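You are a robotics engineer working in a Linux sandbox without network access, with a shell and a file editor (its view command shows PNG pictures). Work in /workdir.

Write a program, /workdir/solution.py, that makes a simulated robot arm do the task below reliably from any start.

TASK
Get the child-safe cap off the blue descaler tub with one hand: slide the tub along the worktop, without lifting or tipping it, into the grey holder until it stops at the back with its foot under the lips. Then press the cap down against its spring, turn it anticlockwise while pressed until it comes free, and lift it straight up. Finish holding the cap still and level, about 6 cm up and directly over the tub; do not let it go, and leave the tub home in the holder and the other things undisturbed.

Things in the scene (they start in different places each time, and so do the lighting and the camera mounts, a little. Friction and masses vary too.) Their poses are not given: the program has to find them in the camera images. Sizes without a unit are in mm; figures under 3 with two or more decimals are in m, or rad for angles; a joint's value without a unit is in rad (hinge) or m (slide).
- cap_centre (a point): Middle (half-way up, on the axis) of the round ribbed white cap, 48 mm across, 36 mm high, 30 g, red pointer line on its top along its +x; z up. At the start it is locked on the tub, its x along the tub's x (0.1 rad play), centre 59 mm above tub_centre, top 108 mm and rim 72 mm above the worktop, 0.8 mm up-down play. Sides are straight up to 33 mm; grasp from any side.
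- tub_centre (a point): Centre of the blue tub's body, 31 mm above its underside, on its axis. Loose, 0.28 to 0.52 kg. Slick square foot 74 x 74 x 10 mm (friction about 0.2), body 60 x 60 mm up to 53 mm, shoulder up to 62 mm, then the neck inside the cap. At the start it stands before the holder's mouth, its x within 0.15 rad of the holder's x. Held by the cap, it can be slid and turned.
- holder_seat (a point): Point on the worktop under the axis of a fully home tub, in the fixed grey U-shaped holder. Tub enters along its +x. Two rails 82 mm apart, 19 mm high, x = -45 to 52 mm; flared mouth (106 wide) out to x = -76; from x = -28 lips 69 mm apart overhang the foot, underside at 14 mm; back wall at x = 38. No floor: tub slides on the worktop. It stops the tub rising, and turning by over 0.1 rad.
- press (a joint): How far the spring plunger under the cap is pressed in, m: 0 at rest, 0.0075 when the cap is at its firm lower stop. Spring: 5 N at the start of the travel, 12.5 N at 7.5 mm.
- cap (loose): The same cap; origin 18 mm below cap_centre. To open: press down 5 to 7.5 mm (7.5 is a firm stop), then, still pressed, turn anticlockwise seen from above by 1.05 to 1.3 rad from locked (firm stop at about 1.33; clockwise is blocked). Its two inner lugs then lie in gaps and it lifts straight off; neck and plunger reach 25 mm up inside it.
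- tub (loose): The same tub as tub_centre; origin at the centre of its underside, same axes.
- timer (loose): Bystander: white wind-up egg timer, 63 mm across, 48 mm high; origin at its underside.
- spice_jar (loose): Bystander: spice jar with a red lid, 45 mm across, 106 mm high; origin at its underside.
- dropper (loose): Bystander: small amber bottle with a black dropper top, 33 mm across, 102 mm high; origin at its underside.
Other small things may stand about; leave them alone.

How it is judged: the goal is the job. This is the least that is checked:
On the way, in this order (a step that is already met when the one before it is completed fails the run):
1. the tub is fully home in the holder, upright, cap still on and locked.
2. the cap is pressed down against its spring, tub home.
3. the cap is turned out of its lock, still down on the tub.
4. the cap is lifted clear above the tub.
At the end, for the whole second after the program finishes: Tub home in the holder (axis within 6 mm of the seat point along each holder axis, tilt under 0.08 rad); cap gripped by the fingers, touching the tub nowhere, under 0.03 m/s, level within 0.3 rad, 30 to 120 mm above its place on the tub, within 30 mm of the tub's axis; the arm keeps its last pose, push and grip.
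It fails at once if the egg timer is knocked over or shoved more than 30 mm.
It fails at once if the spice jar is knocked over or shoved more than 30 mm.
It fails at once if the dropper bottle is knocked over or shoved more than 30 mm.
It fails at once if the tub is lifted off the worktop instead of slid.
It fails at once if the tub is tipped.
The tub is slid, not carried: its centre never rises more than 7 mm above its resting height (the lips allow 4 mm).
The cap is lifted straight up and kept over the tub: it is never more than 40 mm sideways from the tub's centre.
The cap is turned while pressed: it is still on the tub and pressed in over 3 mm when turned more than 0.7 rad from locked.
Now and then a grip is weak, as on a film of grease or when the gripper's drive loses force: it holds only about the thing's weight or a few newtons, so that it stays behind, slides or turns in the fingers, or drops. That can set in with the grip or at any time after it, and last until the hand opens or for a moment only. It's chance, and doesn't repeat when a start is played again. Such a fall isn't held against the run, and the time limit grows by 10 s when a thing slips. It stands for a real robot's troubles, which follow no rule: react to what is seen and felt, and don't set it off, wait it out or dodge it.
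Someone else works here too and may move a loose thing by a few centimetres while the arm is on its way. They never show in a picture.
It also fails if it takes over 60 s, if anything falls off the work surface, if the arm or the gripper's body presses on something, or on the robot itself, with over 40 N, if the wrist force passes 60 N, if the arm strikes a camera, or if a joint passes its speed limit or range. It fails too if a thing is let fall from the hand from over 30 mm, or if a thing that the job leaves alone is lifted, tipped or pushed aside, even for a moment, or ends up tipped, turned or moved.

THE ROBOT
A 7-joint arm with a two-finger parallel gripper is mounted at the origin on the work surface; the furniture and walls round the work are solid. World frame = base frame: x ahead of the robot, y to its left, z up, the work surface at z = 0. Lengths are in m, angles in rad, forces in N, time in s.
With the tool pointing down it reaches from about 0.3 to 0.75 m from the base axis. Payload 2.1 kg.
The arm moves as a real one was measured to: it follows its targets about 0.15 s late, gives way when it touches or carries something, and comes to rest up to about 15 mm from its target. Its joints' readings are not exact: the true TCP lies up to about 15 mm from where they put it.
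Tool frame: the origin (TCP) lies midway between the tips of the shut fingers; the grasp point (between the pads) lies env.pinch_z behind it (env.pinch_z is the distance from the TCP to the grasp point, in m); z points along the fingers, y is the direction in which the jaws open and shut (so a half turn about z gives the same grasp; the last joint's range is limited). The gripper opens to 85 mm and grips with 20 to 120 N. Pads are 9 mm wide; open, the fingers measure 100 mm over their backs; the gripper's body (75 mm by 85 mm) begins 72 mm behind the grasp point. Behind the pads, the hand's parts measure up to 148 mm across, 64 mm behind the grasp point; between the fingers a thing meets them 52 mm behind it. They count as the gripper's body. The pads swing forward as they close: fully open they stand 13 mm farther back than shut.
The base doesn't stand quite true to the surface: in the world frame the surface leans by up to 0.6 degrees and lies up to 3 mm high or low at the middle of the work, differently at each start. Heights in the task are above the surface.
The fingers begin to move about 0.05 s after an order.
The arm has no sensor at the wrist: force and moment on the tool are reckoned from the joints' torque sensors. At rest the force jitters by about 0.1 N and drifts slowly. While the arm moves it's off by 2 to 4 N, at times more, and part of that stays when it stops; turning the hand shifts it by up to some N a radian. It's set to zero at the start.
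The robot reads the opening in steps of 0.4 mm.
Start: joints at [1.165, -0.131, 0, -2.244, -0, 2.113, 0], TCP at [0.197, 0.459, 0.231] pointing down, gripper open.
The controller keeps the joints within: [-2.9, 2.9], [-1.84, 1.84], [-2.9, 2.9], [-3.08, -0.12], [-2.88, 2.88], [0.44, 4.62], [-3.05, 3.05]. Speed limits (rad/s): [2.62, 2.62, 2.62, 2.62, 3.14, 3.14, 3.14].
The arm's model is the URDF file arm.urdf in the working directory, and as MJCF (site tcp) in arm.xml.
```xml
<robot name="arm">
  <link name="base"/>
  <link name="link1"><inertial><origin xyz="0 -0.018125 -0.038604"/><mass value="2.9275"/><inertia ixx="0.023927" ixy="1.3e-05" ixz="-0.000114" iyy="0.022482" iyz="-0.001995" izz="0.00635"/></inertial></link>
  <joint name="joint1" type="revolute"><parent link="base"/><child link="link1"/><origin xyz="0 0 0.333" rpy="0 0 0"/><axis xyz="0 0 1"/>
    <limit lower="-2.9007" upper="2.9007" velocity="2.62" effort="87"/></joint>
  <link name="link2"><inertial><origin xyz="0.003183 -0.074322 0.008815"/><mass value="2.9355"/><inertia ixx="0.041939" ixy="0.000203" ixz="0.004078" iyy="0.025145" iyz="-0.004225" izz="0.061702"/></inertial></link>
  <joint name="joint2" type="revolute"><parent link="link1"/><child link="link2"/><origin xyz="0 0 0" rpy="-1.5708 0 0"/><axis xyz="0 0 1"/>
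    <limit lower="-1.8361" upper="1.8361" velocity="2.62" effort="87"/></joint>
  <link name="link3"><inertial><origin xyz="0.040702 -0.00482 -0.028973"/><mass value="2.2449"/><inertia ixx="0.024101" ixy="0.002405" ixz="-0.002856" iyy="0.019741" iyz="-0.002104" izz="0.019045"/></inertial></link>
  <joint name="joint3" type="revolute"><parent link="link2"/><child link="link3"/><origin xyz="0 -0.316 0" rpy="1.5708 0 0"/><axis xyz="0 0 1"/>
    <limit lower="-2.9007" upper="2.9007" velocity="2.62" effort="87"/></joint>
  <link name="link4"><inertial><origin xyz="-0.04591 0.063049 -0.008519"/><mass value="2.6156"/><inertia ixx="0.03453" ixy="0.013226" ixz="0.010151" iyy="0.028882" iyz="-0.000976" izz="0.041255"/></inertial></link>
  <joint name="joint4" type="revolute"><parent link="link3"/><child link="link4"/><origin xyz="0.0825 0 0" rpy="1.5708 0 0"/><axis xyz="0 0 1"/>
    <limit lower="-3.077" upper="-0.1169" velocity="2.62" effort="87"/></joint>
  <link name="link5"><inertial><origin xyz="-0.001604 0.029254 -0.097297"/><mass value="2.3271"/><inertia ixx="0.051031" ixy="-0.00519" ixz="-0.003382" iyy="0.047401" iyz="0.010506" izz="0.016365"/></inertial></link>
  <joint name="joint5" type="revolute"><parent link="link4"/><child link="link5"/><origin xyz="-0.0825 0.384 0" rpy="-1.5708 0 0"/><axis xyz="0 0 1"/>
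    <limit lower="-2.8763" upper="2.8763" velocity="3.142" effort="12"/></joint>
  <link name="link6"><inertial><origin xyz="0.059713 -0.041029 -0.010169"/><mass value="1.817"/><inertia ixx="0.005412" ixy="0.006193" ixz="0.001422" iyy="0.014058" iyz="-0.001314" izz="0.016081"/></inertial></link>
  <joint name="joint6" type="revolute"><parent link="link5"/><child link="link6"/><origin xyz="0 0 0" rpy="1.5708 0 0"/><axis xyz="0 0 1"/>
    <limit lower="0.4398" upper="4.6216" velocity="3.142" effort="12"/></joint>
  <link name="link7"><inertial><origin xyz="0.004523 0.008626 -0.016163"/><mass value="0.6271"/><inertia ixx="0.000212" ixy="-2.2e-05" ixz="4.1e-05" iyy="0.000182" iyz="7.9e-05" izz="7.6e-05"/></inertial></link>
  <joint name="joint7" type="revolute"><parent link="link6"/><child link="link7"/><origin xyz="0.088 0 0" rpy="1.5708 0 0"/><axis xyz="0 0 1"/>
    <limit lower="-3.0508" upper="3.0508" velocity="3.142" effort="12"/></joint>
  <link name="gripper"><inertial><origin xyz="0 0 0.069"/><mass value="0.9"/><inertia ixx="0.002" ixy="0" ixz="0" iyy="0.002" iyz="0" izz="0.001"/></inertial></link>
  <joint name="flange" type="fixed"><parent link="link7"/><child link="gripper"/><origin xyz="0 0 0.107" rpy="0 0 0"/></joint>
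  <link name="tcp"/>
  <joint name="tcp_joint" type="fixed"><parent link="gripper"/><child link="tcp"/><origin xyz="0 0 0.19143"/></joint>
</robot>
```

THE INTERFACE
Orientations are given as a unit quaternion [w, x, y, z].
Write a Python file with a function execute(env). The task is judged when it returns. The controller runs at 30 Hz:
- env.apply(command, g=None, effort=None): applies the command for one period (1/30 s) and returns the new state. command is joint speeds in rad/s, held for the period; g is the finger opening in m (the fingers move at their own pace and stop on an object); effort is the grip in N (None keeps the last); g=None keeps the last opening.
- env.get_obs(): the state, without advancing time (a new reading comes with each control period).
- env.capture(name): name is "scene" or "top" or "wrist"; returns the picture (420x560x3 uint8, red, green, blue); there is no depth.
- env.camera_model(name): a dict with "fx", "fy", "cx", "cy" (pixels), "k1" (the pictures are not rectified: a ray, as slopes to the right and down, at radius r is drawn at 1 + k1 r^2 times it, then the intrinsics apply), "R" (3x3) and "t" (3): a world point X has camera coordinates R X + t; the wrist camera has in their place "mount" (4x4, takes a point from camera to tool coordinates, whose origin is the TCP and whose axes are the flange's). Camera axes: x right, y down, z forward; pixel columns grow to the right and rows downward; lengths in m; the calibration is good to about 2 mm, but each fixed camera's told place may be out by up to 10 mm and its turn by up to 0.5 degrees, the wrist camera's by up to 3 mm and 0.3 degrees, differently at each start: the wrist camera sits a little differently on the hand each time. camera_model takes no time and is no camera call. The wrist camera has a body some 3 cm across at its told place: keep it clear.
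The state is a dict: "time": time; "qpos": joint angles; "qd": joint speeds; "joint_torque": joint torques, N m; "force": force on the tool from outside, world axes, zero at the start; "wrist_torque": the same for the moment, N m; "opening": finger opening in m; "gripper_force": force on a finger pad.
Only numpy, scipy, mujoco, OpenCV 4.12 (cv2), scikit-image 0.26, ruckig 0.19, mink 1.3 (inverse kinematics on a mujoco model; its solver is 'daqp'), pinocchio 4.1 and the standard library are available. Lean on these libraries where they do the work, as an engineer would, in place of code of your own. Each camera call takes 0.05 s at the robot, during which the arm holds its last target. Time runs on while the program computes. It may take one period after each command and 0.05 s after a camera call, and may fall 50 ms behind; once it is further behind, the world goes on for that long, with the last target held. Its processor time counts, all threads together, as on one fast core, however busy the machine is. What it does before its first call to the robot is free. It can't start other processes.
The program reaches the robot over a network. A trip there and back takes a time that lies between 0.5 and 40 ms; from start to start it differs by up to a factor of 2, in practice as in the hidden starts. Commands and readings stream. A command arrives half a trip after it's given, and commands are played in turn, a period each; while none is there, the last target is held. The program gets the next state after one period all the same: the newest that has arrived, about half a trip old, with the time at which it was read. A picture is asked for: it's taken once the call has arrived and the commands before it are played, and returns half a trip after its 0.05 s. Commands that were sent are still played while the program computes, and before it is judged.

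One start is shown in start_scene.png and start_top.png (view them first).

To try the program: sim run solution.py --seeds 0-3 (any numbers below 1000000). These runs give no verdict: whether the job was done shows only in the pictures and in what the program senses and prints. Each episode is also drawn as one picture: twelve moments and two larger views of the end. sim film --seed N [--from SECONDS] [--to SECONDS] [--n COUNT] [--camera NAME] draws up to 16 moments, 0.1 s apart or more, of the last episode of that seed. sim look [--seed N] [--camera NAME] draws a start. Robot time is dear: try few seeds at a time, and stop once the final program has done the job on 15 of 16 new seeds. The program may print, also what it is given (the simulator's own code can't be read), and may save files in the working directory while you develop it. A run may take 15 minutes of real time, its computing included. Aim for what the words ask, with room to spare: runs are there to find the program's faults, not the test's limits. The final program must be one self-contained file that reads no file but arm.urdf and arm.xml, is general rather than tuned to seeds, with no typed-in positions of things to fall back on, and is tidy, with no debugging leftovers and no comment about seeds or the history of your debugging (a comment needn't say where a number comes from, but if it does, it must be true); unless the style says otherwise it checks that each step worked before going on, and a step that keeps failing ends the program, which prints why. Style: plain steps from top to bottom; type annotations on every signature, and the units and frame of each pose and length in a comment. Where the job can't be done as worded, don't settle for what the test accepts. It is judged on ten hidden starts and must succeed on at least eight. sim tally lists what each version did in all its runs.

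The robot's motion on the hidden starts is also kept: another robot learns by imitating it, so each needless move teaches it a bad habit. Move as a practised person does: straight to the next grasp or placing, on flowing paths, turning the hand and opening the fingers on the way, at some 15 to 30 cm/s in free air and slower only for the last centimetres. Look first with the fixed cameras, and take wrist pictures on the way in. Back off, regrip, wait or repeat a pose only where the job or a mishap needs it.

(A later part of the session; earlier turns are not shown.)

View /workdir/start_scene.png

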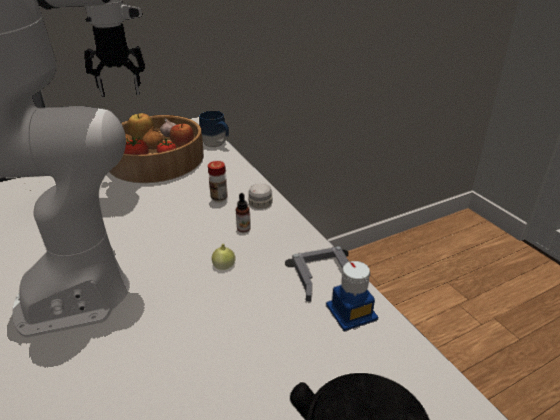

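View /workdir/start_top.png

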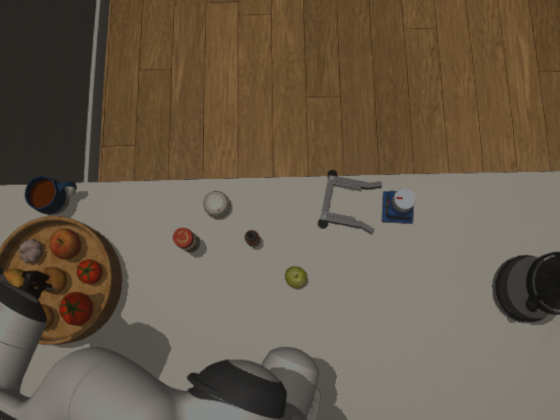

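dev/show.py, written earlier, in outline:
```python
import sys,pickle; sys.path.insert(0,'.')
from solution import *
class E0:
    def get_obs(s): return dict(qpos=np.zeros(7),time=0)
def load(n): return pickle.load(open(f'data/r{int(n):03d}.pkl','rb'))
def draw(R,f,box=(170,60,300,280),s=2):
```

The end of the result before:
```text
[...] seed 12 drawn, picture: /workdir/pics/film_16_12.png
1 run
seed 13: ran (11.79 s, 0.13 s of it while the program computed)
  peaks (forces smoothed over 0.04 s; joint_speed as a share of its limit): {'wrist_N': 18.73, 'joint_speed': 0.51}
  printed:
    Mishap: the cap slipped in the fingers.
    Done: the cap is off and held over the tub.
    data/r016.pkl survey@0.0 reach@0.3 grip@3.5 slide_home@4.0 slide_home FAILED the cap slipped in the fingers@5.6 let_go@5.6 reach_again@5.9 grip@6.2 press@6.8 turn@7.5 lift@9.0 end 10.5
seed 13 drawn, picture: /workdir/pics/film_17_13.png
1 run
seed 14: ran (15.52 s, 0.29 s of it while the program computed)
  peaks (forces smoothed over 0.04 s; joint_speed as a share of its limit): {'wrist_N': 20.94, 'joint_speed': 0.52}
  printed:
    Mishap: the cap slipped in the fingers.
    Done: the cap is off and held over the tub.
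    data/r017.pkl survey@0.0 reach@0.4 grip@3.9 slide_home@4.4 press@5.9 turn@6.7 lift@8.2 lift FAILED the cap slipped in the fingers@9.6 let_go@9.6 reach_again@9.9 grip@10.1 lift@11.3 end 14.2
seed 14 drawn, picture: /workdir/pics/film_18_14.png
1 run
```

```bash
cd /workdir; python dev/show.py 17 3 | awk '$1>9.3' | cut -c1-190; python dev/show.py 14 0 | awk '$1>8.7' | cut -c1-190 | head -20; python - <<'E'
import sys; sys.path.insert(0,'dev')
from show import *
ims=[]
for n,ts in ((14,(9.0,9.2,9.5,9.8,10.5,13)),(17,(9.5,9.7,10,11.2,12.5,14.1))):
  R=load(n)
  for t in ts:
    _,im,o=min(R['pics'],key=lambda p:abs(p[2]['time']-t)); x=im[...,::-1].copy(); cv2.putText(x,f"{n} {o['time']:.2f}",(5,20),0,.7,(0,0,255),2); ims.append(x)
sheet(ims,3)
E
```

View /workdir/dev/a.png

View /workdir/pics/film_18_14.png

```text
mount [-2.5 -0.3  1.8] [ -74.8   25.4 -171.5]
9.33    FIT seat[ 448.9 -176.1    6.3] ang[ -20.4  -14.1 1662.3] tub[ 1.4  1.5 -0.2  1.1] cap[   2.     0.5   54.6 1214.2   -1.8    0.2] [ 77  87  81 100]
9.46 [ 444.9 -170.3  143.4 1246.2] err[ 0.3 -1.2  1.   0.9  2.5  2.2] v1 F[ 0.3 -0.1 -1. ] op46.0 gf61 push-0
9.56 [ 445.2 -170.4  144.  1246.4] err[-0.  -1.   0.9  1.   2.8  2. ] v0 F[-0.5  1.1 -1.6] op46.0 gf61 push-0
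9.61 == lift FAILED the cap slipped in the fingers
9.61 == let_go
9.64    FIT seat[ 448.9 -176.2    6.4] ang[ -21.7  -14.4 1662. ] tub[ 1.3  1.9 -0.2  0. ] cap[   1.8   -0.3   58.2 1219.    -1.8    0.2] [75 89 70  0]
9.64    FIT seat[ 448.9 -176.2    6.2] ang[ -20.3  -14.7 1661.9] tub[ 1.3  1.7 -0.4  1.5] cap[  -0.9    0.6   35.4 1610.3    0.1    0. ] [79 89 78 21]
9.64    FIT seat[ 448.9 -176.2    6.3] ang[ -22.6  -15.1 1662. ] tub[ 1.4  1.8 -0.3  0.4] cap[   5.2    4.1    8.9 1548.   425.5  224.9] [79 89 95 85]
9.64    FIT seat[ 448.9 -176.2    6.2] ang[ -22.6  -15.  1662.1] tub[ 1.3  1.8 -0.3  0.8] cap[   4.3    4.    12.3 1578.6  351.3  184.2] [78 89 96 68]
9.76 [ 445.3 -170.4  144.1 1246.5] err[-0.   0.  -0.   1.   3.  -0.1] v0 F[-0.9  0.9 -0.8] op50.3 gf0 push-0
9.86 [ 445.3 -170.4  144.1 1246.5] err[-0.   0.  -0.   1.   3.  -0.1] v0 F[-0.7  0.9 -1.1] op64.8 gf0 push-0
9.89 == reach_again
9.93    FIT seat[ 448.9 -176.2    6.1] ang[ -23.3  -14.6 1662.2] tub[ 1.3  1.6 -0.5  2.4] cap[   5.2    4.3    8.7 1519.4  425.4  224.9] [81 90 95 85]
9.93    FIT seat[ 448.9 -176.2    6.2] ang[ -21.9  -15.3 1662. ] tub[ 1.3  1.7 -0.4  1.2] cap[  -1.1    0.7   35.2 1600.4    0.1   -0.1] [80 90 80 21]
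9.93    FIT seat[ 448.9 -176.2    6.3] ang[ -24.5  -15.6 1662. ] tub[ 1.4  1.8 -0.4  0.4] cap[   5.1    3.8    8.7 1532.8  405.8  214.4] [82 90 95 85]
9.93    FIT seat[ 448.9 -176.2    6.2] ang[ -24.4  -15.7 1662. ] tub[ 1.4  1.8 -0.4  0.8] cap[   4.3    3.7   12.1 1566.4  347.   176.1] [82 90 94 76]
10.01 [ 445.3 -170.4  144.1 1246.5] err[-0.   0.  -0.   1.   3.  -0.1] v0 F[-0.9  1.3 -1.1] op84.7 gf0 push-0
10.07    FIT seat[ 448.9 -176.2    6.2] ang[ -24.9  -15.2 1662.2] tub[ 1.3  1.6 -0.6  2.9] cap[   5.2    4.1    8.5 1523.7  405.7  214.4] [ 82 100  95  88]
10.07    FIT seat[ 448.9 -176.2    6.3] ang[ -23.4  -15.7 1662.1] tub[ 1.3  1.7 -0.5  1.1] cap[  -1.1    0.7   34.9 1602.4    0.1   -0.1] [81 98 78 21]
10.07    FIT seat[ 448.9 -176.2    6.3] ang[ -25.9  -16.1 1662.2] tub[ 1.4  1.7 -0.5  0.7] cap[   5.1    3.8    8.4 1542.3  411.8  211.9] [82 98 95 88]
10.07    FIT seat[ 448.9 -176.2    6.3] ang[ -25.9  -16.1 1662.2] tub[ 1.4  1.7 -0.5  1.3] cap[   4.2    3.7   11.8 1575.2  353.4  172.2] [81 98 94 82]
10.12 == grip
10.16 [ 445.3 -170.4  144.1 1246.5] err[-0.   0.  -0.   1.   3.  -0.1] v0 F[-0.6  1.  -1.2] op85.1 gf0 push-0
10.26 [ 445.3 -170.4  144.1 1246.5] err[-0.   0.  -0.1  1.   3.  -0.1] v0 F[-0.7  0.8 -1. ] op85.1 gf0 push-0
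10.36 [ 444.9 -170.3  143.1 1246.5] err[ 0.3 -0.1 -0.6  0.3  1.  -0.1] v3 F[-1.8 -0.7 -0.2] op85.1 gf0 push-0
10.46 [ 443.4 -169.7  138.2 1246.5] err[ 1.4 -0.4 -0.7 -1.4 -3.5 -0.1] v7 F[0.5 1.7 0.7] op85.1 gf0 push-0
10.56 [ 442.5 -169.4  129.2 1246.5] err[ 1.6 -0.4 -0.7 -1.5 -3.7 -0.1] v10 F[-0.3  0.4  1.8] op85.1 gf0 push-0
10.66 [ 441.8 -169.1  118.3 1246.5] err[ 1.4 -0.2 -0.9 -0.9 -2.1 -0.1] v11 F[0.3 1.9 0.1] op85.1 gf0 push-0
10.76 [ 441.3 -168.8  107.7 1246.7] err[ 1.1 -0.  -1.1 -0.4 -0.9 -0.3] v10 F[-0.7  1.4  0.5] op85.1 gf0 push-0
10.86 [ 441.  -168.5   99.4 1247.2] err[ 0.8  0.  -1.2 -0.2 -0.5 -0.7] v6 F[1.  1.2 1.2] op85.1 gf0 push-0
10.96 [ 440.9 -168.3   94.8 1247.5] err[ 0.6  0.  -0.9 -0.3 -0.8 -1. ] v3 F[1.4 2.2 0.4] op83.6 gf0 push-0
11.06 [ 440.8 -168.3   93.  1247.5] err[ 0.5  0.  -0.2 -0.7 -1.8 -1. ] v1 F[ 0.2  1.5 -0.3] op69.1 gf0 push-0
11.16 [ 440.6 -168.2   92.6 1247.5] err[ 0.7 -0.1  0.2 -1.  -2.7 -1. ] v1 F[-2.4  0.1  2.7] op54.3 gf28 push-0
11.22    FIT seat[ 449.2 -175.1    6.1] ang[ -22.7  -15.8 1663.6] tub[ 1.3  1.4 -0.8 -1.8] cap[   4.     4.3    7.8 1586.   405.7  214.4] [87 73 91 65]
11.22    FIT seat[ 449.2 -175.1    6.2] ang[ -22.5  -16.3 1663.6] tub[ 1.3  1.4 -0.6 -3. ] cap[  -1.4    1.2   25.  1626.3    0.1   -0.1] [90 73 82 21]
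11.22    FIT seat[ 449.2 -175.1    6.3] ang[ -23.8  -16.1 1663.7] tub[ 1.3  1.5 -0.5 -2.9] cap[   4.5    3.3    5.4 1630.6  532.7  244.7] [86 73 94 56]
11.22    FIT seat[ 449.2 -175.1    6.2] ang[ -24.2  -16.5 1663.6] tub[ 1.4  1.5 -0.6 -2.5] cap[   4.     3.7    7.5 1623.2  433.7  217.4] [86 73 95 68]
11.22    FIT seat[ 449.2 -175.1    6.2] ang[ -24.2  -16.9 1663.5] tub[ 1.4  1.5 -0.6 -2.1] cap[   3.     4.    10.9 1634.7  329.6  203.2] [87 75 93 56]
11.32 == lift
11.36 [ 440.8 -168.3   92.9 1247.4] err[ 0.6  0.  -0.  -0.8 -2.1 -0.9] v0 F[-1.8 -1.3  2. ] op51.8 gf57 push-0
11.43    FIT seat[ 449.2 -175.1    6.2] ang[ -23.1  -16.9 1663.6] tub[ 1.3  1.5 -0.1 -1.5] cap[   3.9    3.9    7.5 1616.9  433.7  217.4] [84 73 93 59]
11.52 [ 441.  -168.4   93.3 1247.4] err[ 0.5  0.1  0.5 -0.5 -1.2 -0.9] v1 F[-1.8  0.1 -0.2] op51.8 gf57 push-0
11.62 [ 441.2 -168.5   94.7 1247.4] err[ 0.4  0.   1.9  0.   0.  -0.9] v2 F[ 0.   0.8 -1.7] op51.8 gf57 push-0
11.65    FIT seat[ 449.3 -175.3    6.4] ang[ -23.2  -17.4 1663.2] tub[ 1.3  0.9 -0.   2. ] cap[   3.9    3.3    9.9 1606.1  433.7  217.4] [88 75 83 62]
11.77 [ 441.3 -168.5  102.1 1247.4] err[ 0.7 -0.3  3.2 -0.6 -1.7 -0.9] v7 F[-1.7  0.3 -3.7] op51.8 gf57 push-0
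11.87    FIT seat[ 449.2 -175.6    6.5] ang[ -27.2  -15.  1663.4] tub[ -1.3  -1.2   0.  -12.3] cap[   4.     2.4   24.1 1513.6  433.6  217.4] [77 81 71 62]
11.87 [ 442.1 -168.8  109.9 1247.4] err[ 0.3 -0.4  3.1 -0.4 -1.  -1. ] v9 F[-1.3  2.  -2.2] op51.8 gf57 push-0
12.02 [ 443.9 -169.5  123.3 1247.4] err[-1.  -0.2  1.7  0.7  2.1 -1. ] v9 F[-0.6  0.1 -1.7] op51.8 gf58 push-0
12.08    FIT seat[ 449.  -176.     6.6] ang[ -28.7  -15.1 1662.7] tub[ -2.   -1.7  -0.1 -11.1] cap[   4.3    2.4   42.5 1587.3  433.6  217.5] [76 77 62 68]
12.17 [ 444.5 -169.7  134.9 1247.5] err[-1.1 -0.5  1.3  0.8  2.3 -1. ] v7 F[-0.6  1.2 -2.9] op51.8 gf58 push-0
12.27 [ 444.6 -169.7  140.2 1247.5] err[-0.8 -0.8  1.2  0.6  1.8 -1. ] v4 F[ 0.   0.1 -2.1] op51.8 gf58 push-0
12.30    FIT seat[ 448.9 -176.2    6.6] ang[ -30.5  -16.1 1662.3] tub[-2.  -2.  -0.1 -8.6] cap[   4.9    2.6   55.1 1647.2  433.6  217.5] [78 87 64 56]
12.42 [ 444.6 -169.7  143.9 1247.5] err[-0.7 -0.9  1.1  0.6  1.8 -1. ] v1 F[-0.1 -0.  -1.4] op51.8 gf58 push-0
12.52    FIT seat[ 449.  -176.2    6.7] ang[ -32.1  -17.  1662. ] tub[-2.1 -1.9 -0.1 -9. ] cap[   4.7    2.4   58.2 1658.7  433.5  217.6] [78 84 64 53]
12.52 [ 444.7 -169.7  144.3 1247.5] err[-0.7 -0.9  1.1  0.7  2.1 -1. ] v0 F[ 0.5  0.8 -1.8] op51.8 gf58 push-0
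12.67 [ 444.7 -169.7  144.3 1247.5] err[-0.8 -0.9  1.1  0.7  2.2 -1. ] v0 F[ 0.6  0.6 -1.9] op51.8 gf58 push-0
12.77 [ 444.4 -169.9  144.8 1247.3] err[-0.5 -0.7  0.6  2.   1.6 -0.8] v1 F[ 0.1  2.  -1.7] op51.8 gf58 push-0
12.87 [ 444.  -170.6  146.1 1247.1] err[-0.  -0.1 -0.7  3.5  1.2 -0.7] v2 F[-0.5  2.2 -1. ] op51.8 gf58 push-0
12.97 [ 443.8 -171.1  146.9 1246.6] err[ 0.2  0.5 -1.5  3.7  1.7 -0.5] v0 F[-0.6  2.4 -1.3] op51.8 gf58 push-0
13.07 [ 443.7 -171.   146.8 1245.8] err[ 0.3  0.4 -1.4  3.3  2.1 -0.8] v1 F[-0.4  3.7 -2.9] op51.8 gf58 push-0
13.17 [ 443.8 -170.7  146.3 1244.1] err[ 0.2  0.  -0.9  3.1  2.1 -1.5] v1 F[-0.5  1.5 -2. ] op51.8 gf58 push-0
13.27 [ 443.9 -170.5  146.  1241. ] err[ 0.  -0.1 -0.6  3.   1.9 -1.9] v0 F[-2.1  2.  -1.4] op51.8 gf58 push-0
13.37 [ 444.  -170.7  145.9 1236.2] err[-0.1  0.1 -0.5  2.9  1.9 -1.9] v0 F[-1.2  2.  -1.3] op51.8 gf58 push-0
13.47 [ 444.1 -171.1  145.9 1230. ] err[-0.1  0.4 -0.5  2.6  2.  -1.8] v0 F[-0.9  1.9 -0.5] op51.8 gf58 push-0
13.57 [ 444.1 -171.2  145.9 1222.7] err[-0.1  0.6 -0.5  2.3  2.  -1.7] v0 F[-2.4  1.1 -0.9] op51.8 gf58 push-0
13.67 [ 444.1 -171.1  145.8 1214.4] err[-0.1  0.5 -0.4  2.1  2.1 -1.7] v0 F[ 0.7  1.5 -0.7] op51.8 gf58 push-0
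13.77 [ 444.1 -170.9  145.7 1205.9] err[-0.1  0.3 -0.3  2.1  2.1 -1.9] v0 F[-1.5  2.6 -1.1] op51.8 gf58 push-0
13.87 [ 444.  -170.8  145.6 1198.8] err[-0.1  0.2 -0.2  1.9  1.9 -2.1] v0 F[-2.1  1.8 -0.5] op51.8 gf58 push-0
13.97 [ 443.9 -170.8  145.4 1193.7] err[ 0.1  0.2  0.   1.9  1.1 -1.5] v0 F[-1.4  1.4 -0.2] op51.8 gf58 push-0
14.07 [ 443.7 -170.9  145.1 1191.6] err[ 0.2  0.3  0.4  2.7 -0.2 -1.1] v0 F[ 0.1  1.8 -1. ] op51.8 gf58 push-0
14.17 [ 443.7 -170.9  144.9 1191.5] err[ 0.2  0.3  0.6  3.  -0.2 -1.1] v0 F[ 0.2  2.2 -0.6] op51.8 gf58 push-0
mount [-3.5 -0.1  1.5] [ -75.9   25.5 -171.8]
8.77    FIT seat[ 424.5 -155.     2.3] ang[  -8.1   -8.8 1206.3] tub[ 1.2  0.4 -0.3  1.5] cap[   1.2    0.7   24.5 1232.1   -1.8   -2.3] [ 91  95  87 100]
8.98    FIT seat[ 424.2 -155.3    2.7] ang[  -9.5   -9.1 1206.3] tub[ 1.2  0.3 -0.2  2. ] cap[   1.3    0.5   41.5 1213.    -2.    -2.4] [ 89  94  87 100]
9.25 == lift FAILED the cap slipped in the fingers
9.25 == let_go
9.28    FIT seat[ 423.9 -155.7    2.4] ang[ -11.8   -8.6 1206. ] tub[ 1.3  0.2 -0.2  2. ] cap[   1.5    0.5   54.8 1222.3   -2.    -2.4] [89 98 58  0]
9.28    FIT seat[ 423.9 -155.7    2.4] ang[ -11.7   -8.3 1205.8] tub[ 1.4  0.2 -0.2  2.1] cap[   0.     0.   -70.5 1161.9    0.     0. ] [89 98 52  0]
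9.54 == reach_again
9.57    FIT seat[ 423.9 -155.7    2.6] ang[ -11.3   -9.8 1206.1] tub[ 1.3  0.2 -0.2  3.1] cap[   1.4    0.3   54.8 1222.2   -2.    -2.4] [93 89 59  0]
9.57    FIT seat[ 423.9 -155.8    2.4] ang[ -11.4   -9.6 1206.1] tub[ 1.4  0.2 -0.2  3.5] cap[   0.     0.   -72.3 1142.3    0.     0. ] [92 92 52  0]
9.72    FIT seat[ 423.9 -155.8    2.4] ang[ -11.5   -8.9 1206.1] tub[ 1.3  0.2 -0.2  3. ] cap[   1.5    0.3   54.8 1222.2   -2.    -2.4] [92 97 58  0]
9.72    FIT seat[ 423.9 -155.8    2.4] ang[ -11.4   -8.8 1206. ] tub[ 1.4  0.3 -0.2  3.6] cap[   0.     0.   -72.3 1142.3    0.     0. ] [ 92 100  52   0]
9.88    FIT seat[ 423.9 -155.7    2.4] ang[ -11.4   -8.9 1206. ] tub[ 1.3  0.2 -0.2  2.8] cap[   1.5    0.3   54.8 1222.2   -2.    -2.4] [92 98 58  0]
9.88    FIT seat[ 423.9 -155.8    2.4] ang[ -11.5   -8.9 1206. ] tub[ 1.4  0.3 -0.2  3.3] cap[   0.     0.   -72.3 1142.3    0.     0. ] [92 98 52  0]
10.03    FIT seat[ 423.9 -155.8    2.4] ang[ -11.4   -8.9 1206. ] tub[ 1.3  0.2 -0.2  2.7] cap[   1.5    0.3   54.8 1222.2   -2.    -2.4] [92 95 58  0]
10.03    FIT seat[ 423.9 -155.8    2.4] ang[ -11.5   -8.9 1206. ] tub[ 1.4  0.2 -0.2  3.1] cap[   0.     0.   -72.3 1142.3    0.     0. ] [93 98 52  0]
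10.18    FIT seat[ 423.9 -155.7    2.4] ang[ -11.4   -8.9 1206.3] tub[ 1.3  0.2 -0.2  2.5] cap[   1.5    0.3   54.8 1222.2   -2.    -2.4] [93 98 58  0]
10.18    FIT seat[ 423.9 -155.8    2.3] ang[ -11.5   -8.9 1206.2] tub[ 1.4  0.3 -0.2  2.9] cap[   0.     0.   -72.2 1142.5    0.     0. ] [ 93 100  52   0]
10.32    FIT seat[ 423.9 -155.8    2.5] ang[ -11.4   -8.9 1206.2] tub[ 1.4  0.2 -0.2  2.7] cap[   1.5    0.2   54.8 1222.2   -2.    -2.4] [ 93 100  59   0]
10.32    FIT seat[ 423.9 -155.8    2.4] ang[ -11.4   -8.9 1206.2] tub[ 1.4  0.2 -0.2  3.2] cap[   0.     0.   -72.5 1137.3    0.     0. ] [ 93 100  53   0]
```

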